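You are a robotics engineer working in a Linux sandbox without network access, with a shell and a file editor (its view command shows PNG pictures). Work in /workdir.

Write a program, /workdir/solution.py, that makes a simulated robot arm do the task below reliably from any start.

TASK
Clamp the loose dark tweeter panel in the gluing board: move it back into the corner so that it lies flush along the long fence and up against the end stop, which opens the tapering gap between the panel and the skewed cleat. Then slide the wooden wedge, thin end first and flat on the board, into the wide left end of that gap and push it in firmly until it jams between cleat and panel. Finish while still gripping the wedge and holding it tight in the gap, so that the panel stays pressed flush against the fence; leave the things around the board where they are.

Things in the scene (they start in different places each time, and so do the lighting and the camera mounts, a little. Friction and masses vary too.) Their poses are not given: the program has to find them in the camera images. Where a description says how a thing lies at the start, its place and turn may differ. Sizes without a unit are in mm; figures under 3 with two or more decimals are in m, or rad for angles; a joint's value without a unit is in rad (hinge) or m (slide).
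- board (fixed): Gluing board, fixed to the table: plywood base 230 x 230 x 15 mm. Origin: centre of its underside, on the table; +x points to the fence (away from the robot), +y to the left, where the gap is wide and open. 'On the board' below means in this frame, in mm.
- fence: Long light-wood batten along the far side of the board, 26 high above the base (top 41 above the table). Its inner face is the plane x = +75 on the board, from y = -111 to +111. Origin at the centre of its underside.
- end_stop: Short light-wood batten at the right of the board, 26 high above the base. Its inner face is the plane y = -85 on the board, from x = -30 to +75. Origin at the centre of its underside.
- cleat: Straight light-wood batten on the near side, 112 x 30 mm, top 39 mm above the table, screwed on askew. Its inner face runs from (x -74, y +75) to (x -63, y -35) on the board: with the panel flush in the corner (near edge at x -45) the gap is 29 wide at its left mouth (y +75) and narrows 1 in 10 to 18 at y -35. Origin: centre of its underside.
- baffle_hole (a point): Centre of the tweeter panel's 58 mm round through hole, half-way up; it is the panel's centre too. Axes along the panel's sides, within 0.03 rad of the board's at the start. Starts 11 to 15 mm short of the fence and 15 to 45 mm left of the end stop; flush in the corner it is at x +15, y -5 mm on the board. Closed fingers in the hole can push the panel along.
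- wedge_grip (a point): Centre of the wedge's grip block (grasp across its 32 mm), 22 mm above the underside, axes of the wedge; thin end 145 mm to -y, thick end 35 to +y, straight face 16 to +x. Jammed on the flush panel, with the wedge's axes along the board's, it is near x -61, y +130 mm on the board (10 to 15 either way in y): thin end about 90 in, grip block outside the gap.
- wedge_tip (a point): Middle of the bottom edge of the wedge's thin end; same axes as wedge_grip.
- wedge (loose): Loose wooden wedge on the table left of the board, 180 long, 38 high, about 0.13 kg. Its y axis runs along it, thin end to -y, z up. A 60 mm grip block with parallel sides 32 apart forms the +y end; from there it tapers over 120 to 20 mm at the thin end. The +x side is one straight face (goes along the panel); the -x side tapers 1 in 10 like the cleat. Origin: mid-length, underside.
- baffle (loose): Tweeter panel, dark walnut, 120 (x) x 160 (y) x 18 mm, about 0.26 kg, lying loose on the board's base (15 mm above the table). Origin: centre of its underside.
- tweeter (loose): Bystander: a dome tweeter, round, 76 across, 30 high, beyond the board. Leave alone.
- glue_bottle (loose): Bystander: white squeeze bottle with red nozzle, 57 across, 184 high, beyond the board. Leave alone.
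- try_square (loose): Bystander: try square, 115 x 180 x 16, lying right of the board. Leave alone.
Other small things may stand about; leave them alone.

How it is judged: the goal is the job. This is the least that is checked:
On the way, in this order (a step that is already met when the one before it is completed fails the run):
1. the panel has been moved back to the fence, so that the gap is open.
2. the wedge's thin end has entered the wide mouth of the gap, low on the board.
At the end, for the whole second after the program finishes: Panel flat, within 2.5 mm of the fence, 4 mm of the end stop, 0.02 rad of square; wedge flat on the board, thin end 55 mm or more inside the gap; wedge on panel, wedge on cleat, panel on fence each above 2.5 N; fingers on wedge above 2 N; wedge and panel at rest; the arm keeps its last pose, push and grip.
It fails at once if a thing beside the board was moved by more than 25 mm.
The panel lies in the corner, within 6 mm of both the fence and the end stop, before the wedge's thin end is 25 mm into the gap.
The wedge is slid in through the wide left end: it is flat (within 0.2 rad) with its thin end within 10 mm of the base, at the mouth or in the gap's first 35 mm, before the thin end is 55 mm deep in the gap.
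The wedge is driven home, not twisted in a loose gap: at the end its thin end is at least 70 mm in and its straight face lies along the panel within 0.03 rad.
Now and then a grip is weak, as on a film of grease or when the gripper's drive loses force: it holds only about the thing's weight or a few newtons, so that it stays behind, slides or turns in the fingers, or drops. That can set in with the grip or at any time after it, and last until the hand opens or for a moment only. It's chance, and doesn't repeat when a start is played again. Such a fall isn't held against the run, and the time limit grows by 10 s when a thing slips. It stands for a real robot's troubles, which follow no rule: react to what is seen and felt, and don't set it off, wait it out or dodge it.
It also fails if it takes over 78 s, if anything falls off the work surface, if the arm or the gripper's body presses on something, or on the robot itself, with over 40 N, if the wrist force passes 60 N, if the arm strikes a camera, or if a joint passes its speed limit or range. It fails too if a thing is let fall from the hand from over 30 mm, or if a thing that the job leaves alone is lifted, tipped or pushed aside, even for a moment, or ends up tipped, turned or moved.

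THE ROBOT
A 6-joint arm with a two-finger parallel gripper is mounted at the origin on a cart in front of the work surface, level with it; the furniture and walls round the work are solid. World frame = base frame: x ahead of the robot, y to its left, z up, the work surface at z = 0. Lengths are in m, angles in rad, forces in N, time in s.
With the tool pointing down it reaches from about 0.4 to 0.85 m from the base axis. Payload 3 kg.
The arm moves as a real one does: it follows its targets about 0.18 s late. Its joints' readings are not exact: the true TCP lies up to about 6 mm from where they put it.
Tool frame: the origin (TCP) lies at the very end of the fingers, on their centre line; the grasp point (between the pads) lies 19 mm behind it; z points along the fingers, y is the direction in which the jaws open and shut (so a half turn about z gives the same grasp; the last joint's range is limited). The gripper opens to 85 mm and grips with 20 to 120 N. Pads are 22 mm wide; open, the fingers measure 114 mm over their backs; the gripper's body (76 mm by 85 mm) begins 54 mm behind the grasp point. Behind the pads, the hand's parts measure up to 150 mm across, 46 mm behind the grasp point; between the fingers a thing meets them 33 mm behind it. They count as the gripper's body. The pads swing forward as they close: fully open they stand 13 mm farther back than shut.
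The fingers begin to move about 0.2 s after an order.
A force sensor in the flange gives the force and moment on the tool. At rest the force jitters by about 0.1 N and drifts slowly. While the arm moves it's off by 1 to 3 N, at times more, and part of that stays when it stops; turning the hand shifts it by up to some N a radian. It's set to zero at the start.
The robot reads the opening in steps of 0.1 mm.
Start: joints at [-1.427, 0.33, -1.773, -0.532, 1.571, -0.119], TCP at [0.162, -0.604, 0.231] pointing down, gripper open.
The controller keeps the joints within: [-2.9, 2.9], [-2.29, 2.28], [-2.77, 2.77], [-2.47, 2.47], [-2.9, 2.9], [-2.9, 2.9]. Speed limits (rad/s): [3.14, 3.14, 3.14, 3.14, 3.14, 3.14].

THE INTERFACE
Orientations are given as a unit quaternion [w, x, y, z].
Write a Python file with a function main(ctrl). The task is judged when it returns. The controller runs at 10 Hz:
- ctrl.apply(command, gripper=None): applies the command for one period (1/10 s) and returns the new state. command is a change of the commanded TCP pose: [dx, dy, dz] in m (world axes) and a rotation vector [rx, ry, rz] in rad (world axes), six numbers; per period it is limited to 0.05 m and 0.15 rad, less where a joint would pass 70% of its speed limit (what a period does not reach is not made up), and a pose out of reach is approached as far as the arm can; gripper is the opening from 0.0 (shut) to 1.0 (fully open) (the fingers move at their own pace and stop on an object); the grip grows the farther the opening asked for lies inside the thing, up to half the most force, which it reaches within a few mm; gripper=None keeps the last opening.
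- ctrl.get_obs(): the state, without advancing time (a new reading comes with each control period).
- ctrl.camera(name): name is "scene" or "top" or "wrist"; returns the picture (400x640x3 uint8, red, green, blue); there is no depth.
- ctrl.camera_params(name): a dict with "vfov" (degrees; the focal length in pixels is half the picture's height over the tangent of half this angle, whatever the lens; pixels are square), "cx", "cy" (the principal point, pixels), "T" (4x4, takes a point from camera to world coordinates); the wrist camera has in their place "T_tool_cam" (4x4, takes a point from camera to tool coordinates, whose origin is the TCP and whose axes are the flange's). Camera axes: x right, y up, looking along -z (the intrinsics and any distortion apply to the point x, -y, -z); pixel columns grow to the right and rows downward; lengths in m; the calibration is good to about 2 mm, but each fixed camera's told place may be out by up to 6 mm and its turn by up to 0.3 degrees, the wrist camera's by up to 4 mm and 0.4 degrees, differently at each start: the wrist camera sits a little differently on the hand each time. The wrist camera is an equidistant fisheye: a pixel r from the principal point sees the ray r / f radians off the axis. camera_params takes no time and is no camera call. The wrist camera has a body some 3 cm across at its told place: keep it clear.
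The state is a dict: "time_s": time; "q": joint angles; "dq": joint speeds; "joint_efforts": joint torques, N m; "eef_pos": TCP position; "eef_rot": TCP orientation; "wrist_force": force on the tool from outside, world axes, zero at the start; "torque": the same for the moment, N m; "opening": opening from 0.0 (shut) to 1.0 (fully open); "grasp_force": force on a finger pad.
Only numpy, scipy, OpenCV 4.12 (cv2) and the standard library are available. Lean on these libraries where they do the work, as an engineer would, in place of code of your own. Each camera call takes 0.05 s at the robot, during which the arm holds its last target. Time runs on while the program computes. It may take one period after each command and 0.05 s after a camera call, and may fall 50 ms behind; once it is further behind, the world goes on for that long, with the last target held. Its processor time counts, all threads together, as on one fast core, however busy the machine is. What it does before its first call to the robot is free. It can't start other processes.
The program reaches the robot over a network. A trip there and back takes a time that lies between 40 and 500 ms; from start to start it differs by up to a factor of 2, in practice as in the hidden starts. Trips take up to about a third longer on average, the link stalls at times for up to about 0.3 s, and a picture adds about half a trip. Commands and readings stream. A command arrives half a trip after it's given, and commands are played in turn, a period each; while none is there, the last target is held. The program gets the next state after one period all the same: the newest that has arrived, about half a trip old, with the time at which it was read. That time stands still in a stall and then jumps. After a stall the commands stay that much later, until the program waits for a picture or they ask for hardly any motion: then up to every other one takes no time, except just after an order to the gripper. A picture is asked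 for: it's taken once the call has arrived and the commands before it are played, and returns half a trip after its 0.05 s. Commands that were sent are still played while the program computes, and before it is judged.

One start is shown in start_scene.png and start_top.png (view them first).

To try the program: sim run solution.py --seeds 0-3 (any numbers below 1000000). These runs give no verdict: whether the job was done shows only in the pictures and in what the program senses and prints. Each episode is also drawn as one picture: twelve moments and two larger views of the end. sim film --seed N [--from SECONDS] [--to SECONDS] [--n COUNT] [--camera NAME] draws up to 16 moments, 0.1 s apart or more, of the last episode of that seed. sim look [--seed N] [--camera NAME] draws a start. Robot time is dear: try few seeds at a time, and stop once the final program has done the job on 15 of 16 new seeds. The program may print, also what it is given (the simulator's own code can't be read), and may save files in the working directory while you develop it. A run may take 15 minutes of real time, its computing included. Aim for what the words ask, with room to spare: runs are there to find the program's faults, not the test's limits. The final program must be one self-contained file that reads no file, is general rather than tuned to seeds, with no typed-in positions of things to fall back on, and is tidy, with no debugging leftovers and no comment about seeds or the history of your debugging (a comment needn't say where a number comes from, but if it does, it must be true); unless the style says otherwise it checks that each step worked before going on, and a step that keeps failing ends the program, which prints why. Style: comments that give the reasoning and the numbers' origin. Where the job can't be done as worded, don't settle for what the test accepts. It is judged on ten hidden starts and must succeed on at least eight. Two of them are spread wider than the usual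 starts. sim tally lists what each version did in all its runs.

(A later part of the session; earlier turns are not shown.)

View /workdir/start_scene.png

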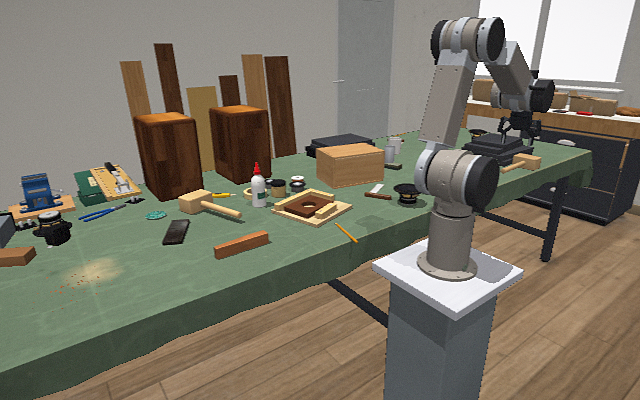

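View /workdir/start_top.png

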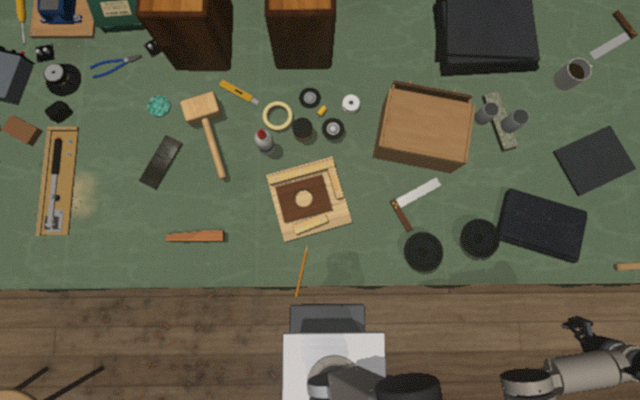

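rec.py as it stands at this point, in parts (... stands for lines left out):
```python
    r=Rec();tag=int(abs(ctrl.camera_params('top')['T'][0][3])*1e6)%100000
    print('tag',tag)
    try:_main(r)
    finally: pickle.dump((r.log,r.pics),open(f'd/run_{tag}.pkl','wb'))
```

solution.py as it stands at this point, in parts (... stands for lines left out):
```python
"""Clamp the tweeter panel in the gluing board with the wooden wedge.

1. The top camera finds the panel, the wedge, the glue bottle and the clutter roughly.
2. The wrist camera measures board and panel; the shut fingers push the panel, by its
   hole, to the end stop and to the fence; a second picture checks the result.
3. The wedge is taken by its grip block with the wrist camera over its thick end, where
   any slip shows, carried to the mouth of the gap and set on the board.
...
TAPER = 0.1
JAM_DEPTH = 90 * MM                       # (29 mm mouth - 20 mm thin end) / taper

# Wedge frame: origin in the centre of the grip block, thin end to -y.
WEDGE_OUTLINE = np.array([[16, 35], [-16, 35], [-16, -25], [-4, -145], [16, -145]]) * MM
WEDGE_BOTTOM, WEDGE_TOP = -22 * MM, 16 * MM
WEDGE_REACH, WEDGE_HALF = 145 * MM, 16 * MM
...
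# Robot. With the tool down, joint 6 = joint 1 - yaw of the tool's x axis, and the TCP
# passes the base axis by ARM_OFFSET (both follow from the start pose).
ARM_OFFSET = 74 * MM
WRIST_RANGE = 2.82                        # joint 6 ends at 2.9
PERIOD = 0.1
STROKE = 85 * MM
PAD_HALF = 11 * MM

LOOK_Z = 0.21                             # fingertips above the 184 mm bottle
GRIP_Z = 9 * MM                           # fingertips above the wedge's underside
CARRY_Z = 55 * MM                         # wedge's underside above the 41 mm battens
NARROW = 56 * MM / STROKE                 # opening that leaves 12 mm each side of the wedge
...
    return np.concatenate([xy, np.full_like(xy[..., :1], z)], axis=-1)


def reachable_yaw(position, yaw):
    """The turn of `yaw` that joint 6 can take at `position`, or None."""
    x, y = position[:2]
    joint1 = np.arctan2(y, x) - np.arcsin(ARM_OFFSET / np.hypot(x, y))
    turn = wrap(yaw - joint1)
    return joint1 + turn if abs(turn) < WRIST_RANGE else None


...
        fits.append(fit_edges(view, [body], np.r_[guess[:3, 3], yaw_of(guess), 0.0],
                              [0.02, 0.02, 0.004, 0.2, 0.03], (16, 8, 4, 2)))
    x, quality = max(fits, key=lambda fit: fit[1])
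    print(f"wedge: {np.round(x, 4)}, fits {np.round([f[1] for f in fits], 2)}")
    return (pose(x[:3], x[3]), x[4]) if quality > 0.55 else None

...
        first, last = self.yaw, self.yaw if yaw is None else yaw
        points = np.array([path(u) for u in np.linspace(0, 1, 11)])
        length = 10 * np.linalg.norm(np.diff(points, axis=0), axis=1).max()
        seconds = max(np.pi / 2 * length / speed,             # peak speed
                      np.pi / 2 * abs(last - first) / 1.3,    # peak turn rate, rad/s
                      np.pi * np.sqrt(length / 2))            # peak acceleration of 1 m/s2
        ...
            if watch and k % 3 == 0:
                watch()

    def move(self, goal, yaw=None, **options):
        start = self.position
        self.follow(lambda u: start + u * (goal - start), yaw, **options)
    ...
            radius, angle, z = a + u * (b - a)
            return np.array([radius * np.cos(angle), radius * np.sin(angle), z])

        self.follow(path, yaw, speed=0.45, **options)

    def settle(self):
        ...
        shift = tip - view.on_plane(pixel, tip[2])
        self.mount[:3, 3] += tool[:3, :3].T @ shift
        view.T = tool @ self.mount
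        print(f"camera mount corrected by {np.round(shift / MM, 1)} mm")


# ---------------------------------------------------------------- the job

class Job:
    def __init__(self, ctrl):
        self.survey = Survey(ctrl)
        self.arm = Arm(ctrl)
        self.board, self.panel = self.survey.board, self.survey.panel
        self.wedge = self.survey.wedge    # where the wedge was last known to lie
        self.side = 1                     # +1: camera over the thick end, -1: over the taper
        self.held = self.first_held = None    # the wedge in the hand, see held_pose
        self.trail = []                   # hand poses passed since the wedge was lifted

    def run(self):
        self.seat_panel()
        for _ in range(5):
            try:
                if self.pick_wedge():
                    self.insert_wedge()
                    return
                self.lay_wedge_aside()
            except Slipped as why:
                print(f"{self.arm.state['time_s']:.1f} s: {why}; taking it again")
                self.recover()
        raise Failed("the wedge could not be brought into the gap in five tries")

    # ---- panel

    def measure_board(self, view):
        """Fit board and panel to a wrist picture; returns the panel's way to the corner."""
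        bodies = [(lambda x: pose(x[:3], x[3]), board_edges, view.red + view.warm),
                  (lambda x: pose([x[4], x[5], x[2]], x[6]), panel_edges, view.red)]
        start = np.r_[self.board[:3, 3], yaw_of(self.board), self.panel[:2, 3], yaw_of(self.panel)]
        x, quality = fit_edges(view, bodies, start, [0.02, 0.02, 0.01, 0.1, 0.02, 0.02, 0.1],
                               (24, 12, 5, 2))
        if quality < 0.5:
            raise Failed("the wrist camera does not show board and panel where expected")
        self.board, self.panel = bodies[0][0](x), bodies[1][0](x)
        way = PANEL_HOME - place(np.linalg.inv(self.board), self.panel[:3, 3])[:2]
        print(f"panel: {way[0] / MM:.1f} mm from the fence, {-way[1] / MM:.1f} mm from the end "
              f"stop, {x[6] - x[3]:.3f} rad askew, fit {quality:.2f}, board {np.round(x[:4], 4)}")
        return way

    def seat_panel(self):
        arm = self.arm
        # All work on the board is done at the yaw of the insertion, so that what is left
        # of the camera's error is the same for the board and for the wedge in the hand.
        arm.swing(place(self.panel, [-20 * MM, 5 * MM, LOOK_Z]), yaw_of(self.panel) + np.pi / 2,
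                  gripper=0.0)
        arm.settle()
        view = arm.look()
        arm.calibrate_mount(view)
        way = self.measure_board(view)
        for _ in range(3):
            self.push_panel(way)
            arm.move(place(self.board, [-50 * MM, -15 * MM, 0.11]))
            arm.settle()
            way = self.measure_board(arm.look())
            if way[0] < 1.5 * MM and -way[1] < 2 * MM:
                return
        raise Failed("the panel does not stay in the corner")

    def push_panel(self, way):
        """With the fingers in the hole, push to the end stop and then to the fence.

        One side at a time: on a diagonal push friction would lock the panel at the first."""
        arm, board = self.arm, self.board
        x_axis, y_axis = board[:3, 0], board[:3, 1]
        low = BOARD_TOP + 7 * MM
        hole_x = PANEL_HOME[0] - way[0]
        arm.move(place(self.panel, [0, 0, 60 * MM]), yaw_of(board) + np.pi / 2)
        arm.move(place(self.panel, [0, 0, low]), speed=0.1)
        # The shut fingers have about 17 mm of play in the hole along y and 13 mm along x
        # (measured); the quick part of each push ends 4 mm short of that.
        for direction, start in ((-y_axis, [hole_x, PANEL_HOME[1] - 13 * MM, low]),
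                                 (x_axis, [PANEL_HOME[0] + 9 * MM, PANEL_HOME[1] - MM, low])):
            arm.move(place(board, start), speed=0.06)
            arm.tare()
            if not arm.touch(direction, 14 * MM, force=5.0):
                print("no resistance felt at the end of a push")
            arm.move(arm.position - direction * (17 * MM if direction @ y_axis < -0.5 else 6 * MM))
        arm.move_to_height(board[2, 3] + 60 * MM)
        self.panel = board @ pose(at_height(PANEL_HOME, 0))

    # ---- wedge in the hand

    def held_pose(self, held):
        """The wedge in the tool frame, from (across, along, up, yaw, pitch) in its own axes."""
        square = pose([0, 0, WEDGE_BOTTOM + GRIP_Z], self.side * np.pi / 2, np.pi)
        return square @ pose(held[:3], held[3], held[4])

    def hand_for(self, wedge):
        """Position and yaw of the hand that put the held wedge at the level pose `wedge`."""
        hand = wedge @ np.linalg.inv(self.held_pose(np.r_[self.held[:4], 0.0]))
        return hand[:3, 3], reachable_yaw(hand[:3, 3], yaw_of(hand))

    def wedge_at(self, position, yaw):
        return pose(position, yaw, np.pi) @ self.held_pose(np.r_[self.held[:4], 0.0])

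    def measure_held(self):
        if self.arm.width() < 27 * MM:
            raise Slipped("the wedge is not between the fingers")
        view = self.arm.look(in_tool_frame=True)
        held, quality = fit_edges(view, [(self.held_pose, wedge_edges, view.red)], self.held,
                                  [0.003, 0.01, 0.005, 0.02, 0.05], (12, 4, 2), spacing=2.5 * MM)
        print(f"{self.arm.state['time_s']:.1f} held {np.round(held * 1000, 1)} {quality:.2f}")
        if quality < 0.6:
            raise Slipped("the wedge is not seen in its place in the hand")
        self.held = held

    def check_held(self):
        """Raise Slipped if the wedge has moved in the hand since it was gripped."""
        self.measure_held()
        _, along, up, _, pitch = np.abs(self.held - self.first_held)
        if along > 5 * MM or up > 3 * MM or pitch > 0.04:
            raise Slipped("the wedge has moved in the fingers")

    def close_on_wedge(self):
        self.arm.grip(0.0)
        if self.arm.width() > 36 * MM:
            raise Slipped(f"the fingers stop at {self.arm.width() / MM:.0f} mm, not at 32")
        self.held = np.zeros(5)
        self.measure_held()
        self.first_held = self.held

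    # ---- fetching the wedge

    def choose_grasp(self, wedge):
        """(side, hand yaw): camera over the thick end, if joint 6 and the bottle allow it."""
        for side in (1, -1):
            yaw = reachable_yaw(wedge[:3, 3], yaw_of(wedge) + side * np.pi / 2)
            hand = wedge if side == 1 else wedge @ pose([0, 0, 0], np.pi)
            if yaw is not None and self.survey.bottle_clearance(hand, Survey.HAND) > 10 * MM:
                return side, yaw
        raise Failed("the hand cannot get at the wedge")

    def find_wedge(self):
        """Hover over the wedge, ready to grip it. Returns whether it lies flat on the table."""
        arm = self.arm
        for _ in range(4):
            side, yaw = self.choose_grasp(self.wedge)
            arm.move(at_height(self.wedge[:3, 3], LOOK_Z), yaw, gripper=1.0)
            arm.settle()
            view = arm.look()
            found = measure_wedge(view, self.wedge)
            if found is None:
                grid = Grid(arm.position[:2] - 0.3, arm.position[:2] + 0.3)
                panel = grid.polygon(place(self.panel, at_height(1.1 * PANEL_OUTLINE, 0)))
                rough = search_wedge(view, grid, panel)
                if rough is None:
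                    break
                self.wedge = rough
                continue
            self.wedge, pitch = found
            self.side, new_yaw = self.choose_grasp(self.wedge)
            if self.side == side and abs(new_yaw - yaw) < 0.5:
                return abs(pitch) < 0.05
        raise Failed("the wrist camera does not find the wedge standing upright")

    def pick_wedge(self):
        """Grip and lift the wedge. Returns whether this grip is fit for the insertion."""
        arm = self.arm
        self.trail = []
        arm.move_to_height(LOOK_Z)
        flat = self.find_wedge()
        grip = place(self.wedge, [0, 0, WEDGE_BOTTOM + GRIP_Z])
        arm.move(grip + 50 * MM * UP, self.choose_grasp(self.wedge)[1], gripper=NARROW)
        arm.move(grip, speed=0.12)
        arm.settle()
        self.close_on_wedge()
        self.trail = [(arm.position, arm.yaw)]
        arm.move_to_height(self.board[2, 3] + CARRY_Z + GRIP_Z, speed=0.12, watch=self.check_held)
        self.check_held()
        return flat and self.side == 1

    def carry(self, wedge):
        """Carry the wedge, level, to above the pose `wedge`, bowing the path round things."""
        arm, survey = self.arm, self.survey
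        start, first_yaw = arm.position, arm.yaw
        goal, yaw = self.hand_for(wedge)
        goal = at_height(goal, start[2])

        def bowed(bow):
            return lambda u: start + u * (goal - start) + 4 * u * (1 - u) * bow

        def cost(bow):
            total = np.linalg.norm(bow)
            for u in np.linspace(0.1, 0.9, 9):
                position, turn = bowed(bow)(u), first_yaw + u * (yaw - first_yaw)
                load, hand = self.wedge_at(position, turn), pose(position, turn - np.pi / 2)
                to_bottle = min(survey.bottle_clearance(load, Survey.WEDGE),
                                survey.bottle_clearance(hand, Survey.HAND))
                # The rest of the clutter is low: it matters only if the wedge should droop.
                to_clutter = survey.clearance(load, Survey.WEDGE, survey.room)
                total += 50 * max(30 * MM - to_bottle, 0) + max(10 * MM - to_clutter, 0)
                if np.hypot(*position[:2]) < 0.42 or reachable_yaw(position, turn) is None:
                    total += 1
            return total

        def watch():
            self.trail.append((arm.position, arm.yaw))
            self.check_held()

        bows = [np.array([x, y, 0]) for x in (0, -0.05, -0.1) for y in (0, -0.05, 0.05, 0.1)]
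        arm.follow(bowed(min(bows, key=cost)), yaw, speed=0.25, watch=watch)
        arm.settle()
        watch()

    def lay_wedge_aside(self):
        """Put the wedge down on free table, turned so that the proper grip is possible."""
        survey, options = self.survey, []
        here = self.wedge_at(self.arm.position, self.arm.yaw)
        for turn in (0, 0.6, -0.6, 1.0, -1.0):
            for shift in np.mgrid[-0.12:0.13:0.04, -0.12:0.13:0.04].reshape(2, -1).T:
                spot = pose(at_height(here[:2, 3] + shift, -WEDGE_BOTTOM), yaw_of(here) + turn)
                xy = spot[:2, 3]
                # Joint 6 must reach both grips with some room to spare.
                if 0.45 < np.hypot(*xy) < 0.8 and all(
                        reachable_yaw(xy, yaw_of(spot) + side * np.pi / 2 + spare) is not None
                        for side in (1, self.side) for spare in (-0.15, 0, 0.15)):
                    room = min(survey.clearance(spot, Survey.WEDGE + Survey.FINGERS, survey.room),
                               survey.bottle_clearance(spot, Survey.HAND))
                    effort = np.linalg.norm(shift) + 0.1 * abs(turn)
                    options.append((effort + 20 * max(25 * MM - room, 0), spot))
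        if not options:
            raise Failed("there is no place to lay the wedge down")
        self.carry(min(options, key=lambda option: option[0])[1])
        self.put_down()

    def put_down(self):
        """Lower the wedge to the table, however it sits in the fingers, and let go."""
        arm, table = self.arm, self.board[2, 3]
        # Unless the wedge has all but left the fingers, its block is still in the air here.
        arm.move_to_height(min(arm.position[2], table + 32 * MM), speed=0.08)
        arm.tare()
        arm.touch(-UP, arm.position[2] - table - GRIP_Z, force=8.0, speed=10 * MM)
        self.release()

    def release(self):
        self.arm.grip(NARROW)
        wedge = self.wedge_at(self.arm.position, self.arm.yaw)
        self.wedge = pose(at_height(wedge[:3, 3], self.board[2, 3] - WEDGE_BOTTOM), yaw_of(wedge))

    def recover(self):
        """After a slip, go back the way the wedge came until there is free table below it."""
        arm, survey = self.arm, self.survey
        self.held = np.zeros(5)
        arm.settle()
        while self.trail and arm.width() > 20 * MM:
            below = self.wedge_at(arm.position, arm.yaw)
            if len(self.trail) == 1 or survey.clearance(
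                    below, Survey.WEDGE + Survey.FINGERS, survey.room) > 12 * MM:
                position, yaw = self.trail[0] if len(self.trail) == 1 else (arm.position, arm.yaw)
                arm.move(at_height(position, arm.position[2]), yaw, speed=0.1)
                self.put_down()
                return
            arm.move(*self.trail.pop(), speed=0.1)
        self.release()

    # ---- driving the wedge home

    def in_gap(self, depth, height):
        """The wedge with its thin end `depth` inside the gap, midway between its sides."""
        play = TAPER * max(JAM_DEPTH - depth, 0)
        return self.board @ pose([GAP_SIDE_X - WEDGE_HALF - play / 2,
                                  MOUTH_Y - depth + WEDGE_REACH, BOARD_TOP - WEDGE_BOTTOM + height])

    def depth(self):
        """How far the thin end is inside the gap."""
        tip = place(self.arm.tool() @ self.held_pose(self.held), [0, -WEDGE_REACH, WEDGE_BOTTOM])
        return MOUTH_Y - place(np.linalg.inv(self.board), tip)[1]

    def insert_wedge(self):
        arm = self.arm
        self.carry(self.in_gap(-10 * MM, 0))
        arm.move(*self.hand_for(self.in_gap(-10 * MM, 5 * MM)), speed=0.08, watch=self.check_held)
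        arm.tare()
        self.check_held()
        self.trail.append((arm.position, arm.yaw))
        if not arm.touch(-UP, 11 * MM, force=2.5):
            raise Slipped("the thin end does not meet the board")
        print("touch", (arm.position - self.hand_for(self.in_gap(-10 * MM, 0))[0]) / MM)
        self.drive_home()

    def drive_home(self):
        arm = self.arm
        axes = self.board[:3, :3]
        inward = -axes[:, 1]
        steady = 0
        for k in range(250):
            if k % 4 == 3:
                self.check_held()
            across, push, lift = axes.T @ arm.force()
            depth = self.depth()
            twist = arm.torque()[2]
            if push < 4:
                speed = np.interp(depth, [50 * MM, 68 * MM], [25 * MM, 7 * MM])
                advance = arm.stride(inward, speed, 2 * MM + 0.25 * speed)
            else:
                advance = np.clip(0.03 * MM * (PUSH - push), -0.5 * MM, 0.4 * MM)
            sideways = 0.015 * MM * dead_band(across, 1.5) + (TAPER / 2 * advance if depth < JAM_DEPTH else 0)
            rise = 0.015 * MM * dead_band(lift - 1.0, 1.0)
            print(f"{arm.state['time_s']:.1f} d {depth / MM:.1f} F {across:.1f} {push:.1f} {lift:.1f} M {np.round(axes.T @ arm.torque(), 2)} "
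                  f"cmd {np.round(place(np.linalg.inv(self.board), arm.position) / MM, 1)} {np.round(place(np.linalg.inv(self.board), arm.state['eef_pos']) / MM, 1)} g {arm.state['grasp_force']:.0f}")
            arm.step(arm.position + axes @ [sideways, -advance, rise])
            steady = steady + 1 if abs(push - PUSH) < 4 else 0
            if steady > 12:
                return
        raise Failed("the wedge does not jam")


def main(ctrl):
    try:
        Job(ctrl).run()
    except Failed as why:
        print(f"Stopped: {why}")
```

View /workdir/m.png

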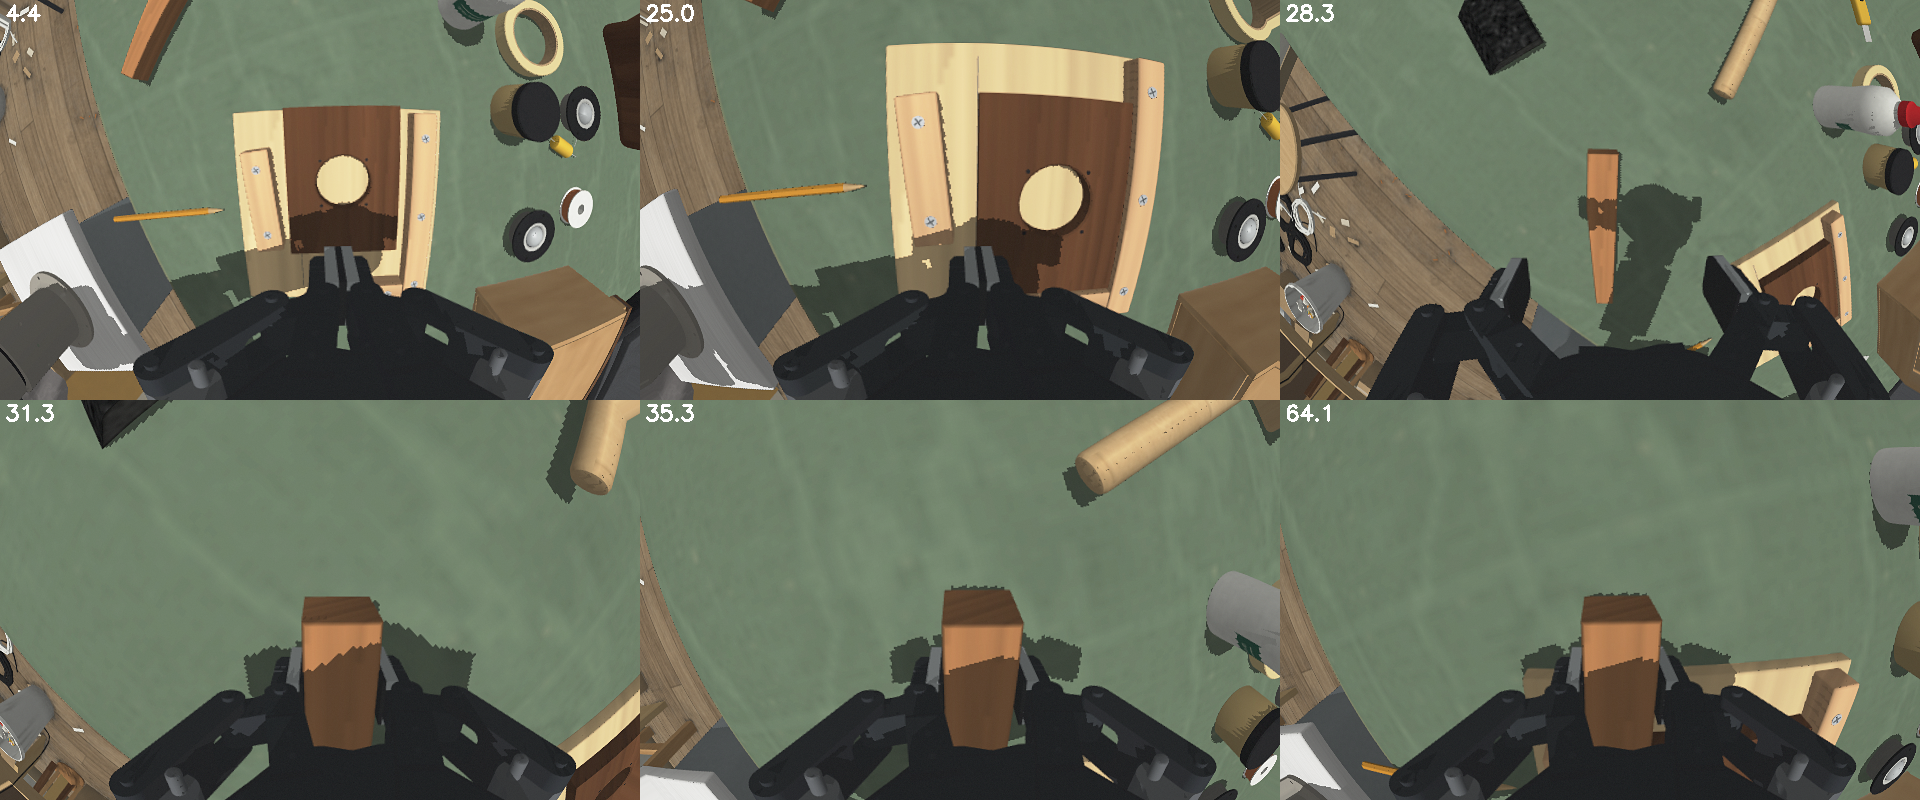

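```bash
cd /workdir; cat > ed1.py <<'E'
import re
s=open('solution.py').read()
def rep(a,b):
    global s
    assert s.count(a)==1,(s.count(a),a)
    s=s.replace(a,b)
def between(a,b,new):
    global s
    i=s.index(a);j=s.index(b,i);s=s[:i]+new+s[j:]
rep("panel, by its\n   hole, to the end stop and to the fence;","panel, by its\n   hole, to the fence and on to the end stop;")
rep("WRIST_RANGE = 2.82  ","WRIST_RANGE = 2.85  ")
rep('''def reachable_yaw(position, yaw):
    """The turn of `yaw` that joint 6 can take at `position`, or None."""''','''def reachable_yaw(position, yaw, spare=0.0):
    """The turn of `yaw` that joint 6 can take at `position` with `spare` left, or None."""''')
rep("abs(turn) < WRIST_RANGE else","abs(turn) < WRIST_RANGE - spare else")
between("        seconds = max(np.pi / 2 * length","    def move(self","""        cruise = int(max(length / speed, abs(last - first) / 1.4) / PERIOD) + 1   # limit 1.5 rad/s
        ramp = int(max(length / 1.0, abs(last - first) / 4.0) / (cruise * PERIOD**2)) + 2
        pace = np.convolve(np.ones(cruise), np.ones(ramp))    # ramps at 1 m/s2 or 4 rad/s2
        for k, u in enumerate(np.cumsum(pace) / pace.sum(), 1):
            self.step(path(u), first + u * (last - first), gripper)
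            if watch and k % 3 == 0:
                watch()

""")
rep("speed=0.45, **options","speed=0.4, **options")
between("class Job:","def main(ctrl)",'''class Job:
    def __init__(self, ctrl):
        self.survey = Survey(ctrl)
        self.arm = Arm(ctrl)
        self.board, self.panel = self.survey.board, self.survey.panel
        self.wedge = self.survey.wedge    # where the wedge was last known to lie
        self.side = 1                     # +1: camera over the thick end, -1: over the taper
        self.held = self.first_held = np.zeros(5)     # the wedge in the hand, see held_pose
        self.trail = []                   # hand poses passed since the wedge was lifted
        self.over_board = False           # whether the wedge may have disturbed the panel
        self.skew = 0.0                   # see choose_skew

    def run(self):
        self.push_panel(self.find_board())
        self.ensure_panel()
        for _ in range(5):
            try:
                if self.pick_wedge():
                    self.insert_wedge()
                    return
                self.lay_wedge_aside()
            except Slipped as why:
                self.say(f"{why}; taking it again")
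                self.recover()
        raise Failed("the wedge could not be brought into the gap in five tries")

    def say(self, text):
        print(f"{self.arm.state['time_s']:5.1f} s: {text}")

    # ---- panel

    def measure_board(self, view):
        """Fit board and panel to a wrist picture; returns the panel's way to the corner."""
        bodies = [(lambda x: pose(x[:3], x[3]), board_edges, view.red + view.warm),
                  (lambda x: pose([x[4], x[5], x[2]], x[6]), panel_edges, view.red)]
        start = np.r_[self.board[:3, 3], yaw_of(self.board), self.panel[:2, 3], yaw_of(self.panel)]
        x, quality = fit_edges(view, bodies, start, [0.02, 0.02, 0.01, 0.1, 0.02, 0.02, 0.1],
                               (24, 12, 5, 2))
        if quality < 0.5:
            raise Failed("the wrist camera does not show board and panel where expected")
        self.board, self.panel = bodies[0][0](x), bodies[1][0](x)
        way = PANEL_HOME - place(np.linalg.inv(self.board), self.panel[:3, 3])[:2]
        self.say(f"panel {way[0] / MM:.1f} mm from the fence, {-way[1] / MM:.1f} mm from the stop")
        print(f"DBG askew {x[6] - x[3]:.3f} fit {quality:.2f}, board {np.round(x[:4], 4)}")
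        return way

    def find_board(self):
        """Look at the board from above, with the shut fingertips seen against the panel.

        All work on the board is done at the yaw of the insertion, so that what is left of
        the camera's error is the same for the board and for the wedge in the hand."""
        arm = self.arm
        arm.swing(place(self.panel, [-20 * MM, 10 * MM, LOOK_Z]), yaw_of(self.panel) + np.pi / 2,
                  gripper=0.0)
        arm.settle()
        view = arm.look()
        arm.calibrate_mount(view)
        return self.measure_board(view)

    def ensure_panel(self):
        """Check from close above the gap that the panel is in the corner; push again if not."""
        for pushes_left in (2, 1, 0):
            self.arm.move(place(self.board, [-50 * MM, -15 * MM, CHECK_Z]),
                          yaw_of(self.board) + np.pi / 2, gripper=0.0)
            self.arm.settle()
            way = self.measure_board(self.arm.look())
            # The wedge itself closes the last bit to the fence, but not to the end stop.
            if way[0] < 2 * MM and -way[1] < 1.5 * MM:
                return
            if pushes_left:
                self.push_panel(way)
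        raise Failed("the panel does not stay in the corner")

    def push_panel(self, way):
        """With the shut fingers in the hole, push to the fence and then to the end stop.

        One side at a time: on a diagonal push friction would lock the panel at the first.
        The fingers have 14 to 17 mm of play in the hole along x and about 20 along y
        (measured); each push is quick until some 4 mm short of that, then creeps."""
        arm, board = self.arm, self.board
        low = BOARD_TOP + 7 * MM
        home_x, home_y = PANEL_HOME
        hole_y = home_y - way[1]

        def push(quick_end, direction):
            arm.move(place(board, [*quick_end, low]), speed=0.05)
            arm.tare()
            if not arm.touch(direction, 13 * MM, force=5.0):
                self.say("no resistance felt at the end of a push")

        arm.move(place(self.panel, [0, 0, 60 * MM]), yaw_of(board) + np.pi / 2)
        arm.move(place(self.panel, [0, 0, low]), speed=0.1)
        push([home_x + 10 * MM, hole_y], board[:3, 0])
        # Pushing 3 mm off centre keeps the panel sliding along the fence.
        arm.move(place(board, [home_x + 3 * MM, hole_y, low]))
        push([home_x + 3 * MM, home_y - 15 * MM], -board[:3, 1])
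        arm.move(arm.position + 8 * MM * board[:3, 1])
        arm.move_to_height(board[2, 3] + 60 * MM)
        self.panel = board @ pose(at_height(PANEL_HOME, 0))

    # ---- wedge in the hand

    def held_pose(self, held):
        """The wedge in the tool frame, from (across, along, up, yaw, pitch) in its own axes."""
        square = pose([0, 0, WEDGE_BOTTOM + GRIP_Z], self.side * np.pi / 2, np.pi)
        return square @ pose(held[:3], held[3], held[4])

    def grasp(self):
        """The wedge in the tool frame as gripped. The flat pads and the table have squared it
        better than the short piece in the picture could tell, so only its place is taken."""
        return self.held_pose(np.r_[self.first_held[:3], 0.0, 0.0])

    def hand_for(self, wedge):
        """Position and yaw of the hand that put the held wedge at the level pose `wedge`."""
        hand = wedge @ np.linalg.inv(self.grasp())
        return hand[:3, 3], reachable_yaw(hand[:3, 3], yaw_of(hand))

    def wedge_at(self, position, yaw):
        return pose(position, yaw, np.pi) @ self.grasp()

    def measure_held(self):
        if self.arm.width() < 27 * MM:
            raise Slipped("the wedge is not between the fingers")
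        view = self.arm.look(in_tool_frame=True)
        held, quality = fit_edges(view, [(self.held_pose, wedge_edges, view.red)], self.held,
                                  [0.003, 0.01, 0.005, 0.02, 0.05], (12, 4, 2), spacing=2.5 * MM)
        self.dbg.append(np.r_[self.arm.state['time_s'], held * 1000, quality])
        if quality < 0.6:
            raise Slipped("the wedge is not seen in its place in the hand")
        self.held = held

    dbg = []

    def check_held(self):
        """Raise Slipped if the wedge has moved in the hand since it was gripped."""
        self.measure_held()
        _, along, up, _, pitch = np.abs(self.held - self.first_held)
        # Sliding along shows only when the camera has the thick end in view.
        if (along > 4 * MM and self.side == 1) or up > 3 * MM or pitch > 0.04:
            raise Slipped("the wedge has moved in the fingers")

    def close_on_wedge(self):
        self.held = self.first_held = np.zeros(5)
        self.arm.grip(0.0)
        if self.arm.width() > 35 * MM:
            raise Slipped(f"the fingers stop at {self.arm.width() / MM:.0f} mm, not at 32")
        self.measure_held()
        self.first_held = self.held

    # ---- fetching the wedge

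    def choose_grasp(self):
        """(side, hand yaw): camera over the thick end, if joint 6 and the bottle allow it."""
        for side in (1, -1):
            # A change of side must be clearly possible, or noise could swing it to and fro.
            spare = 0.0 if side == self.side else 1.0
            yaw = reachable_yaw(self.wedge[:3, 3], yaw_of(self.wedge) + side * np.pi / 2,
                                0.03 * spare)
            hand = self.wedge if side == 1 else self.wedge @ pose([0, 0, 0], np.pi)
            room = self.survey.bottle_clearance(hand, Survey.HAND)
            if yaw is not None and room > (10 + 3 * spare) * MM:
                return side, yaw
        raise Failed("the hand cannot get at the wedge")

    def find_wedge(self):
        """Hover over the wedge; returns the hand's yaw for the grip and the wedge's pitch."""
        arm = self.arm
        for _ in range(4):
            self.side, yaw = self.choose_grasp()
            arm.move(at_height(self.wedge[:3, 3], LOOK_Z), yaw, gripper=1.0)
            arm.settle()
            view = arm.look()
            found = measure_wedge(view, self.wedge)
            if found is None:
                grid = Grid(arm.position[:2] - 0.3, arm.position[:2] + 0.3)
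                panel = grid.polygon(place(self.panel, at_height(1.1 * PANEL_OUTLINE, 0)))
                rough = search_wedge(view, grid, panel)
                if rough is None:
                    break
                self.wedge = rough
                continue
            self.wedge, pitch = found
            side, yaw = self.choose_grasp()
            if side == self.side and abs(yaw - arm.yaw) < 0.5:
                return yaw, pitch
        raise Failed("the wrist camera does not find the wedge standing upright")

    def pick_wedge(self):
        """Grip and lift the wedge. Returns whether this grip is fit for the insertion."""
        arm, table = self.arm, self.board[2, 3]
        arm.move_to_height(LOOK_Z)
        yaw, pitch = self.find_wedge()
        flat = abs(pitch) < 0.05
        grip = place(self.wedge, [0, 0, WEDGE_BOTTOM + GRIP_Z])
        grip[2] = max(grip[2], table + GRIP_Z - MM)
        arm.move(grip + 50 * MM * UP, yaw, gripper=NARROW)
        arm.move(grip, speed=0.1)
        arm.settle()
        self.trail = []
        self.close_on_wedge()
        self.say("wedge gripped")
        lifted = at_height(arm.position, table + CARRY_Z + GRIP_Z)
        self.trail = [(lifted, arm.yaw)]
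        arm.move(lifted, speed=0.1, watch=self.check_held)
        self.check_held()
        return flat and self.side == 1

    def carry(self, wedge):
        """Carry the wedge, level, to above the pose `wedge`, bowing the path round things."""
        arm, survey = self.arm, self.survey
        start, first_yaw = arm.position, arm.yaw
        goal, yaw = self.hand_for(wedge)
        goal = at_height(goal, start[2])

        def bowed(bow):
            return lambda u: start + u * (goal - start) + 4 * u * (1 - u) * bow

        def cost(bow):
            total = np.linalg.norm(bow)
            for u in np.linspace(0.1, 0.9, 9):
                position, turn = bowed(bow)(u), first_yaw + u * (yaw - first_yaw)
                load, hand = self.wedge_at(position, turn), pose(position, turn - np.pi / 2)
                to_bottle = min(survey.bottle_clearance(load, Survey.WEDGE),
                                survey.bottle_clearance(hand, Survey.HAND))
                total += 50 * max(30 * MM - to_bottle, 0)
                # The rest of the clutter is low: it matters only if the wedge should droop.
                total += 2 * max(10 * MM - survey.clearance(load, Survey.WEDGE, survey.room), 0)
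                if np.hypot(*position[:2]) < 0.42 or reachable_yaw(position, turn) is None:
                    total += 1
            return total

        def watch():
            self.trail.append((arm.position, arm.yaw))
            self.check_held()

        bows = [np.array([x, y, 0]) for x in (0, -0.05, -0.1) for y in (0, -0.05, 0.05, 0.1)]
        arm.follow(bowed(min(bows, key=cost)), yaw, speed=0.2, watch=watch)
        arm.step()
        watch()

    def lay_wedge_aside(self):
        """Put the wedge down on free table, turned so that the proper grip is possible."""
        self.say("laying the wedge down for a better grip")
        survey, options = self.survey, []
        here = self.wedge_at(self.arm.position, self.arm.yaw)
        for turn in (0, 0.4, -0.4, 0.8, -0.8):
            for shift in np.mgrid[-0.12:0.13:0.04, -0.12:0.13:0.04].reshape(2, -1).T:
                spot = pose(at_height(here[:2, 3] + shift, -WEDGE_BOTTOM), yaw_of(here) + turn)
                xy = spot[:2, 3]
                if 0.45 < np.hypot(*xy) < 0.8 and all(
                        reachable_yaw(xy, yaw_of(spot) + side * np.pi / 2, 0.12) is not None
                        for side in (1, self.side)):
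                    room = min(survey.clearance(spot, Survey.WEDGE + Survey.FINGERS, survey.room),
                               survey.bottle_clearance(spot, Survey.HAND))
                    # Turning towards the gap's direction saves turning later.
                    effort = np.linalg.norm(shift) + 0.05 * abs(wrap(yaw_of(spot) - yaw_of(self.board)))
                    options.append((effort + 20 * max(25 * MM - room, 0), spot))
        if not options:
            raise Failed("there is no place to lay the wedge down")
        self.carry(min(options, key=lambda option: option[0])[1])
        self.put_down(GRIP_Z + 7 * MM)

    def put_down(self, creep_from):
        """Lower the wedge to the table, gently from the fingertips' height `creep_from`."""
        arm, table = self.arm, self.board[2, 3]
        arm.move_to_height(min(arm.position[2], table + creep_from), speed=0.07)
        arm.tare()
        arm.touch(-UP, arm.position[2] - table - GRIP_Z, force=8.0, speed=10 * MM)
        self.release()

    def release(self):
        self.arm.grip(NARROW)
        wedge = self.wedge_at(self.arm.position, self.arm.yaw)
        self.wedge = pose(at_height(wedge[:3, 3], self.board[2, 3] - WEDGE_BOTTOM), yaw_of(wedge))

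    def recover(self):
        """After a slip, go back the way the wedge came to free table, and put it down there."""
        arm, survey = self.arm, self.survey
        arm.settle()

        def holding():
            return arm.width() > 20 * MM

        def free_below():
            below = self.wedge_at(arm.position, arm.yaw)
            return survey.clearance(below, Survey.WEDGE + Survey.FINGERS, survey.room) > 8 * MM

        # The trail starts above where the wedge lay, and that place is known to be free.
        while self.trail and holding() and not free_below():
            position, yaw = self.trail.pop()
            if np.linalg.norm((position - arm.position)[:2]) > MM or abs(yaw - arm.yaw) > 0.01:
                arm.move(position, yaw, speed=0.1)
        if holding():
            # A wedge that has slid down but is still held has its block in the air at 32 mm.
            self.put_down(32 * MM)
        else:
            self.release()
        if self.over_board:
            self.over_board = False
            arm.move_to_height(self.board[2, 3] + CHECK_Z)
            self.ensure_panel()

    # ---- driving the wedge home

    def in_gap(self, depth, height=0.0):
        """The wedge with its thin end `depth` inside the gap, midway between its sides."""
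        play = TAPER * max(JAM_DEPTH - depth, 0)
        skew = self.skew * np.interp(depth, [ENTRY_DEPTH, 40 * MM], [1, 0])
        thin_end = pose([GAP_SIDE_X - WEDGE_HALF - play / 2, MOUTH_Y - depth,
                         BOARD_TOP - WEDGE_BOTTOM + height], skew)
        return self.board @ thin_end @ pose([0, WEDGE_REACH, 0])

    def choose_skew(self):
        """If something lies beside the way in, start with the thick end swung away from it.

        The gap leaves room for that as long as the thin end is only just inside."""
        survey = self.survey

        def room(skew):
            self.skew = skew
            return min(4 * MM, *(survey.clearance(self.in_gap(depth), Survey.WEDGE + Survey.FINGERS,
                                                  survey.room_beside_board)
                                 for depth in np.array([-10, 5, 20]) * MM))

        self.skew = max((0.0, 0.1, -0.1, 0.2, -0.2, 0.3, -0.3), key=room)
        print("DBG skew", self.skew)

    def depth(self):
        """How far the thin end is inside the gap."""
        tip = place(self.arm.tool() @ self.held_pose(self.held), [0, -WEDGE_REACH, WEDGE_BOTTOM])
        return MOUTH_Y - place(np.linalg.inv(self.board), tip)[1]

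    def insert_wedge(self):
        """Line the wedge up off the board, set its thin end down before the mouth, push it in."""
        arm = self.arm
        self.choose_skew()
        self.carry(self.in_gap(-65 * MM))                 # thin end 25 mm off the board
        self.over_board = True
        position, yaw = self.hand_for(self.in_gap(ENTRY_DEPTH, 5 * MM))
        arm.move(at_height(position, arm.position[2]), yaw, speed=0.12, watch=self.check_held)
        arm.move(position, speed=0.08, watch=self.check_held)
        arm.tare()
        self.check_held()
        if not arm.touch(-UP, 11 * MM, force=2.5):
            raise Slipped("the thin end does not meet the board")
        print("DBG touch", np.round((arm.position - self.hand_for(self.in_gap(ENTRY_DEPTH))[0]) / MM, 1))
        self.drive_home(arm.position[2] - position[2] + 5.5 * MM)

    def regrip_in_gap(self):
        """Let go of the wedge, which is far enough in to lie on the board, and take it anew."""
        arm = self.arm
        wedge = arm.tool() @ self.held_pose(np.r_[self.held[:3], 0.0, 0.0])
        hand = wedge @ np.linalg.inv(self.held_pose(np.zeros(5)))
        arm.grip(NARROW)
        arm.move(hand[:3, 3], speed=0.05)
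        arm.tare()
        self.close_on_wedge()

    def drive_home(self, height):
        """Push until the wedge holds PUSH steadily, letting the gap guide it.

        The gains (per period) are about a fifth to a third of the compliance measured at the
        wedge, so that the loops stay calm although they act three periods late."""
        arm = self.arm
        axes = self.board[:3, :3]
        goal, shift, turn = ENTRY_DEPTH, 0.0, 0.0
        pivot = pose([0, -0.1, 0])        # the middle of the length that ends up in the gap
        steady = regrips = 0
        for k in range(300):
            try:
                if k % 4 == 0 or steady >= 8:
                    self.check_held()
                if self.depth() > SELF_STANDING and arm.state["grasp_force"] < 15:
                    raise Slipped("the grip has lost its force")
            except Slipped as why:
                # The wedge's centre of mass is over the board from a depth of 57 mm on.
                if self.depth() < SELF_STANDING or arm.width() < 27 * MM or regrips == 3:
                    raise
                self.say(f"{why}; gripping it anew in the gap")
                self.regrip_in_gap()
                wedge = place(np.linalg.inv(self.board), self.wedge_at(arm.position, arm.yaw)[:3, 3])
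                goal = MOUTH_Y + WEDGE_REACH - wedge[1]
                height = wedge[2] - BOARD_TOP + WEDGE_BOTTOM
                steady, regrips = 0, regrips + 1

            depth = self.depth()
            across, push, lift = axes.T @ arm.force()
            twist = arm.torque()[2] + across * pivot[1, 3]
            steady = steady + 1 if abs(push - PUSH) < 4 else 0
            if k % 4 == 0 or steady > 8: print(f"DBG {arm.state['time_s']:.1f} d {depth / MM:.1f} goal {goal / MM:.1f} F {across:.1f} {push:.1f} {lift:.1f} M {np.round(axes.T @ arm.torque(), 2)} sh {shift / MM:.1f} h {height / MM:.1f} turn {turn:.4f} held {np.round(self.held * 1000, 1)}")
            if steady > 8:
                if depth < 70 * MM:
                    raise Slipped(f"the wedge sticks at a depth of {depth / MM:.0f} mm")
                self.say(f"wedge jammed {depth / MM:.0f} mm deep, held with {push:.0f} N")
                return
            if depth > JAM_DEPTH + 25 * MM:
                break

            # Quick while the gap is surely wider than the wedge, then led by the force.
            gain = np.interp(depth, [55 * MM, 72 * MM], [0.11 * MM, 0.05 * MM])
            advance = gain * (PUSH - push)
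            goal += min(advance, arm.stride(-axes[:, 1], 25 * MM, 4 * MM + 1.5 * max(advance, 0)))
            shift += 0.015 * MM * dead_band(across, 1.5)
            turn += 0.003 * dead_band(twist, 0.08)
            # At first only yield to the board; once the wedge can lie on it, press it down.
            if depth < 50 * MM:
                height += 0.025 * MM * max(lift - 2.0, 0)
            else:
                height += 0.025 * MM * dead_band(lift - 4.0, 0.5)
            yielding = pose([shift, 0, 0]) @ pivot @ pose([0, 0, 0], turn) @ np.linalg.inv(pivot)
            arm.step(*self.hand_for(self.in_gap(goal, height) @ yielding))
        raise Failed("the wedge does not jam")


''')
rep("GRIP_Z = 9 * MM ","CHECK_Z = 0.11                            # for a closer picture of the board\nGRIP_Z = 9 * MM ")
rep("\n# Wedge frame","ENTRY_DEPTH = -10 * MM                    # the thin end is set down just before the mouth\nSELF_STANDING = 62 * MM                   # the wedge's centre of mass is over the board from 57\n\n# Wedge frame")
rep("                # The wedge's centre of mass is over the board from a depth of 57 mm on.\n","")
rep('print(f"wedge: {np','print(f"DBG wedge: {np')
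rep('print(f"camera mount corrected','print(f"DBG camera mount corrected')
open('solution.py','w').write(s)
E
python3 ed1.py
python3 - <<'E'
s=open('/workdir/rec.py').read()
s=s.replace("    finally: pickle","    finally:\n        D=np.array(getattr(Job,'dbg',[]))\n        np.set_printoptions(precision=1,suppress=True)\n        if len(D):print('held min',D[:,1:].min(0),D[:,-1].min().round(2),'max',D[:,1:].max(0))\n        pickle")
open('/workdir/rec.py','w').write(s)
E
cat solution.py rec.py > dev.py; sim run dev.py --seeds 1,23,26 || sim run dev.py --seeds 1
```

```text
seed 1: ran (37.68 s, 0.44 s of it while the program computed)
  peaks (forces smoothed over 0.04 s; joint_speed as a share of its limit): {'wrist_N': 30.36, 'joint_speed': 0.33}
  printed:
    tag 65770
    DBG camera mount corrected by [0.7 3.4 0. ] mm
      4.2 s: panel 13.7 mm from the fence, 40.5 mm from the stop
    DBG askew 0.003 fit 0.89, board [0.5824 0.1259 0.0031 0.2791]
     15.0 s: panel -0.1 mm from the fence, 0.6 mm from the stop
    DBG askew 0.004 fit 1.00, board [0.5823 0.1254 0.0026 0.2791]
    DBG wedge: [ 0.487   0.4277  0.0222 -0.3327 -0.0035], fits [1.   0.45]
     20.8 s: wedge gripped
    DBG skew 0.0
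    DBG touch [ 0.   0.  -0.3]
    DBG 27.6 d -9.6 goal -10.0 F -1.6 1.1 4.7 M [-0.43  0.17 -0.12] sh 0.0 h 0.2 turn 0.0000 held [  0.1  -0.2   0.8   9.8 -19.1]
    DBG 28.2 d -3.1 goal -0.9 F -0.4 0.5 -0.4 M [-0.02  0.    0.  ] sh -0.0 h 0.5 turn 0.0000 held [  0.1  -0.2   0.6  10.2 -15.7]
    DBG 28.7 d 6.8 goal 8.7 F -0.4 0.6 -0.1 M [-0.03 -0.01  0.01] sh -0.0 h 0.5 turn 0.0000 held [  0.1  -0.2   0.4   9.7 -18.7]
    DBG 29.3 d 16.0 goal 18.1 F -0.5 0.6 -0.7 M [-0.02 -0.01  0.01] sh -0.0 h 0.5 turn 0.0000 held [  0.1  -0.2   0.6  10.4 -17.1]
    DBG 29.8 d 25.7 goal 27.5 F -0.6 0.5 -0.6 M [-0.01 -0.    0.01] sh -0.0 h 0.5 turn 0.0000 held [  0.1  -0.2   0.7  10.9 -15.8]
    DBG 30.3 d 35.0 goal 36.9 F -0.0 0.4 -0.6 M [-0.01  0.    0.01] sh -0.0 h 0.5 turn 0.0000 held [  0.1  -0.1   0.7   9.4 -15.9]
    DBG 30.9 d 44.4 goal 46.3 F -0.3 0.4 0.1 M [-0.01  0.    0.01] sh -0.0 h 0.5 turn 0.0000 held [  0.1  -0.2   0.7   9.5 -15.9]
    DBG 31.4 d 54.0 goal 55.8 F -0.4 0.4 0.3 M [-0.01  0.01  0.01] sh -0.0 h 0.5 turn 0.0000 held [  0.1  -0.2   0.7   9.5 -16.2]
    DBG 32.0 d 63.0 goal 64.9 F -0.3 0.8 -0.3 M [-0.01  0.01  0.01] sh -0.0 h 0.2 turn 0.0000 held [  0.1  -0.2   0.7  10.2 -15.7]
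    DBG 32.5 d 70.5 goal 71.4 F -0.5 0.6 0.0 M [-0.04 -0.02  0.02] sh -0.0 h -0.2 turn 0.0000 held [  0.1  -0.2   0.3  10.7 -18.6]
    DBG 33.1 d 75.2 goal 75.8 F -0.1 0.8 0.6 M [-0.02 -0.13  0.1 ] sh -0.0 h -0.5 turn 0.0000 held [  0.1  -0.2   0.3   9.9 -20.6]
    DBG 33.6 d 79.8 goal 80.0 F 1.0 1.0 0.9 M [ 0.03 -0.26  0.18] sh -0.0 h -0.8 turn 0.0003 held [  0.   -0.1   0.4   9.1 -21.5]
    DBG 34.2 d 83.8 goal 84.1 F 1.5 1.2 0.1 M [ 0.07 -0.37  0.24] sh -0.0 h -1.2 turn 0.0005 held [  0.1  -0.1   0.4   9.7 -20.2]
    DBG 34.7 d 87.8 goal 88.3 F 1.7 2.1 3.0 M [-0.12 -0.45  0.18] sh 0.0 h -1.5 turn 0.0008 held [  0.1  -0.1   0.4  10.2 -22. ]
    DBG 35.3 d 89.2 goal 91.4 F 0.3 18.9 7.8 M [ 2.55 -0.35  0.09] sh 0.2 h -1.5 turn -0.0027 held [  0.   -0.1   0.3   9.7 -25.4]
    DBG 35.8 d 89.2 goal 91.7 F -3.7 21.7 9.8 M [ 2.96  0.36 -0.03] sh 0.2 h -1.1 turn -0.0012 held [  0.   -0.1   0.3   9.8 -25.8]
    DBG 36.3 d 89.2 goal 91.6 F 3.4 23.3 10.8 M [ 3.16 -0.93 -0.25] sh 0.1 h -0.5 turn -0.0004 held [  0.   -0.2   0.2   7.8 -23.4]
     36.3 s: wedge jammed 89 mm deep, held with 23 N
    held min [  0.   -0.3   0.    7.8 -25.8   1. ] 1.0 max [ 0.1 -0.1  0.8 10.9 -9.8  1. ]
seed 23: ran (67.32 s, 0.49 s of it while the program computed)
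  peaks (forces smoothed over 0.04 s; joint_speed as a share of its limit): {'wrist_N': 22.38, 'joint_speed': 0.52}
  printed:
    tag 49272
    DBG camera mount corrected by [-0.8  4.   0. ] mm
      4.1 s: panel 12.3 mm from the fence, 39.4 mm from the stop
    DBG askew -0.011 fit 1.00, board [ 0.629   0.1113  0.0054 -0.2217]
     14.5 s: panel -0.0 mm from the fence, -0.1 mm from the stop
    DBG askew -0.001 fit 1.00, board [ 0.6283  0.1101  0.0057 -0.2221]
    DBG wedge: [ 5.1210e-01  3.0590e-01  2.2400e-02  2.0882e+00 -9.0000e-04], fits [0.95 0.47]
     20.1 s: wedge gripped
     21.2 s: laying the wedge down for a better grip
    DBG wedge: [0.5089 0.307  0.0273 1.2909 0.0017], fits [1.   0.48]
     34.5 s: wedge gripped
     35.4 s: the wedge has moved in the fingers; taking it again
    DBG wedge: [5.0840e-01 3.0760e-01 2.7600e-02 1.2874e+00 4.0000e-04], fits [1.   0.46]
     46.7 s: wedge gripped
    DBG skew 0.1
    DBG touch [ 0.   0.  -1.9]
    DBG 55.7 d -8.6 goal -10.0 F -1.1 -1.8 5.9 M [-1.05  0.13 -0.15] sh 0.0 h -1.4 turn 0.0000 held [ -0.3   1.2  -2.1   3.9 -42.6]
    DBG 56.3 d -3.5 goal -1.5 F -0.7 3.4 9.7 M [-0.38 -0.08  0.  ] sh -0.0 h -1.0 turn 0.0000 held [ -0.3   1.2  -2.1   3.9 -41.8]
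    DBG 56.9 d 3.8 goal 5.5 F -0.9 2.4 7.1 M [-0.24 -0.06 -0.01] sh -0.0 h -0.4 turn 0.0000 held [ -0.4   1.2  -2.1   4.5 -42.4]
    DBG 57.5 d 11.7 goal 12.8 F -0.7 2.3 5.8 M [-0.18 -0.04 -0.  ] sh -0.0 h 0.1 turn 0.0000 held [ -0.4   1.2  -2.2   3.1 -43.7]
    DBG 58.1 d 19.2 goal 20.1 F 0.4 1.3 2.9 M [-0.06 -0.1   0.01] sh -0.0 h 0.4 turn 0.0000 held [ -0.4   1.3  -1.8   4.1 -40.1]
    DBG 58.6 d 28.3 goal 29.5 F -0.2 0.4 -1.0 M [-0.01 -0.03  0.  ] sh -0.0 h 0.5 turn 0.0000 held [ -0.3   1.3  -1.8   3.4 -35.6]
    DBG 59.2 d 38.0 goal 38.7 F -0.1 -0.0 -0.4 M [-0.01 -0.02  0.  ] sh -0.0 h 0.5 turn 0.0000 held [ -0.3   1.4  -1.7   3.4 -35.3]
    DBG 59.8 d 46.7 goal 47.9 F -0.4 0.3 -0.8 M [-0.02 -0.03  0.  ] sh -0.0 h 0.5 turn 0.0000 held [ -0.3   1.3  -1.9   3.2 -37. ]
    DBG 60.4 d 56.3 goal 57.1 F -0.1 0.7 -0.3 M [-0.01 -0.03 -0.01] sh -0.0 h 0.4 turn 0.0000 held [ -0.3   1.2  -2.2   3.7 -32.8]
    DBG 60.9 d 64.9 goal 65.6 F 0.0 0.9 -0.6 M [-0.01 -0.02 -0.  ] sh -0.0 h -0.0 turn 0.0000 held [ -0.3   1.2  -2.3   4.  -31.8]
    DBG 61.5 d 71.7 goal 71.5 F -0.1 0.6 -0.5 M [-0.01 -0.03 -0.01] sh -0.0 h -0.4 turn 0.0000 held [ -0.4   1.2  -2.3   3.1 -32.1]
    DBG 62.1 d 76.1 goal 75.8 F -0.5 0.7 -0.5 M [-0.01 -0.03 -0.  ] sh -0.0 h -0.8 turn 0.0000 held [ -0.4   1.2  -2.3   3.  -31.2]
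    DBG 62.6 d 80.0 goal 80.0 F -2.5 2.7 3.1 M [ 0.29  0.39 -0.15] sh -0.0 h -1.2 turn 0.0000 held [ -0.3   1.2  -2.2   3.6 -32.1]
    DBG 63.2 d 83.9 goal 83.7 F -4.3 4.4 5.9 M [ 0.53  0.72 -0.27] sh -0.1 h -1.1 turn 0.0008 held [ -0.4   1.2  -2.1   2.6 -34. ]
    DBG 63.8 d 87.5 goal 87.3 F -4.3 3.8 5.6 M [ 0.51  0.66 -0.24] sh -0.3 h -1.0 turn 0.0018 held [ -0.4   1.3  -2.1   2.2 -34. ]
    DBG 64.3 d 90.1 goal 90.9 F 3.4 13.9 -1.1 M [ 2.45 -0.99 -0.29] sh -0.4 h -0.9 turn 0.0027 held [ -0.4   1.2  -2.4   1.6 -35.3]
    DBG 64.9 d 90.2 goal 92.1 F 0.8 19.8 -1.2 M [ 3.42 -0.56 -0.24] sh -0.3 h -1.4 turn -0.0052 held [ -0.4   1.3  -2.4   1.2 -32.8]
    DBG 65.5 d 90.2 goal 92.5 F -5.6 19.0 -1.4 M [ 3.26  0.73 -0.25] sh -0.3 h -1.9 turn -0.0065 held [ -0.4   1.3  -2.3   2.5 -33.5]
    DBG 65.9 d 90.3 goal 93.0 F -0.7 22.5 -1.0 M [ 3.9  -0.22 -0.17] sh -0.4 h -2.3 turn -0.0049 held [ -0.4   1.3  -2.3   2.5 -33. ]
     65.9 s: wedge jammed 90 mm deep, held with 23 N
    held min [ -0.6  -1.4  -2.4  -2.6 -43.7   1. ] 0.97 max [ 0.6  2.3 -0.9  7.2 32.6  1. ]
seed 26: ran (18.2 s, 0.4 s of it while the program computed)
  peaks (forces smoothed over 0.04 s; joint_speed as a share of its limit): {'wrist_N': 24.37, 'joint_speed': 0.52}
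  printed:
    tag 44892
    DBG camera mount corrected by [-1.2  5.2  0. ] mm
      3.9 s: panel 11.0 mm from the fence, 40.3 mm from the stop
    DBG askew -0.004 fit 0.90, board [ 0.5055 -0.0742  0.0014  0.1313]
     12.7 s: panel -0.6 mm from the fence, 0.6 mm from the stop
    DBG askew 0.005 fit 1.00, board [ 0.5057 -0.0749  0.002   0.1315]
    DBG wedge: [ 6.1110e-01  1.9400e-01  2.4000e-02 -2.8207e+00  1.8000e-03], fits [1.   0.44]
    Stopped: the hand cannot get at the wedge
seed 1 drawn, picture: /workdir/pics/film_6_1.png
seed 23 drawn, picture: /workdir/pics/film_6_23.png
seed 26 drawn, picture: /workdir/pics/film_6_26.png
3 run
```

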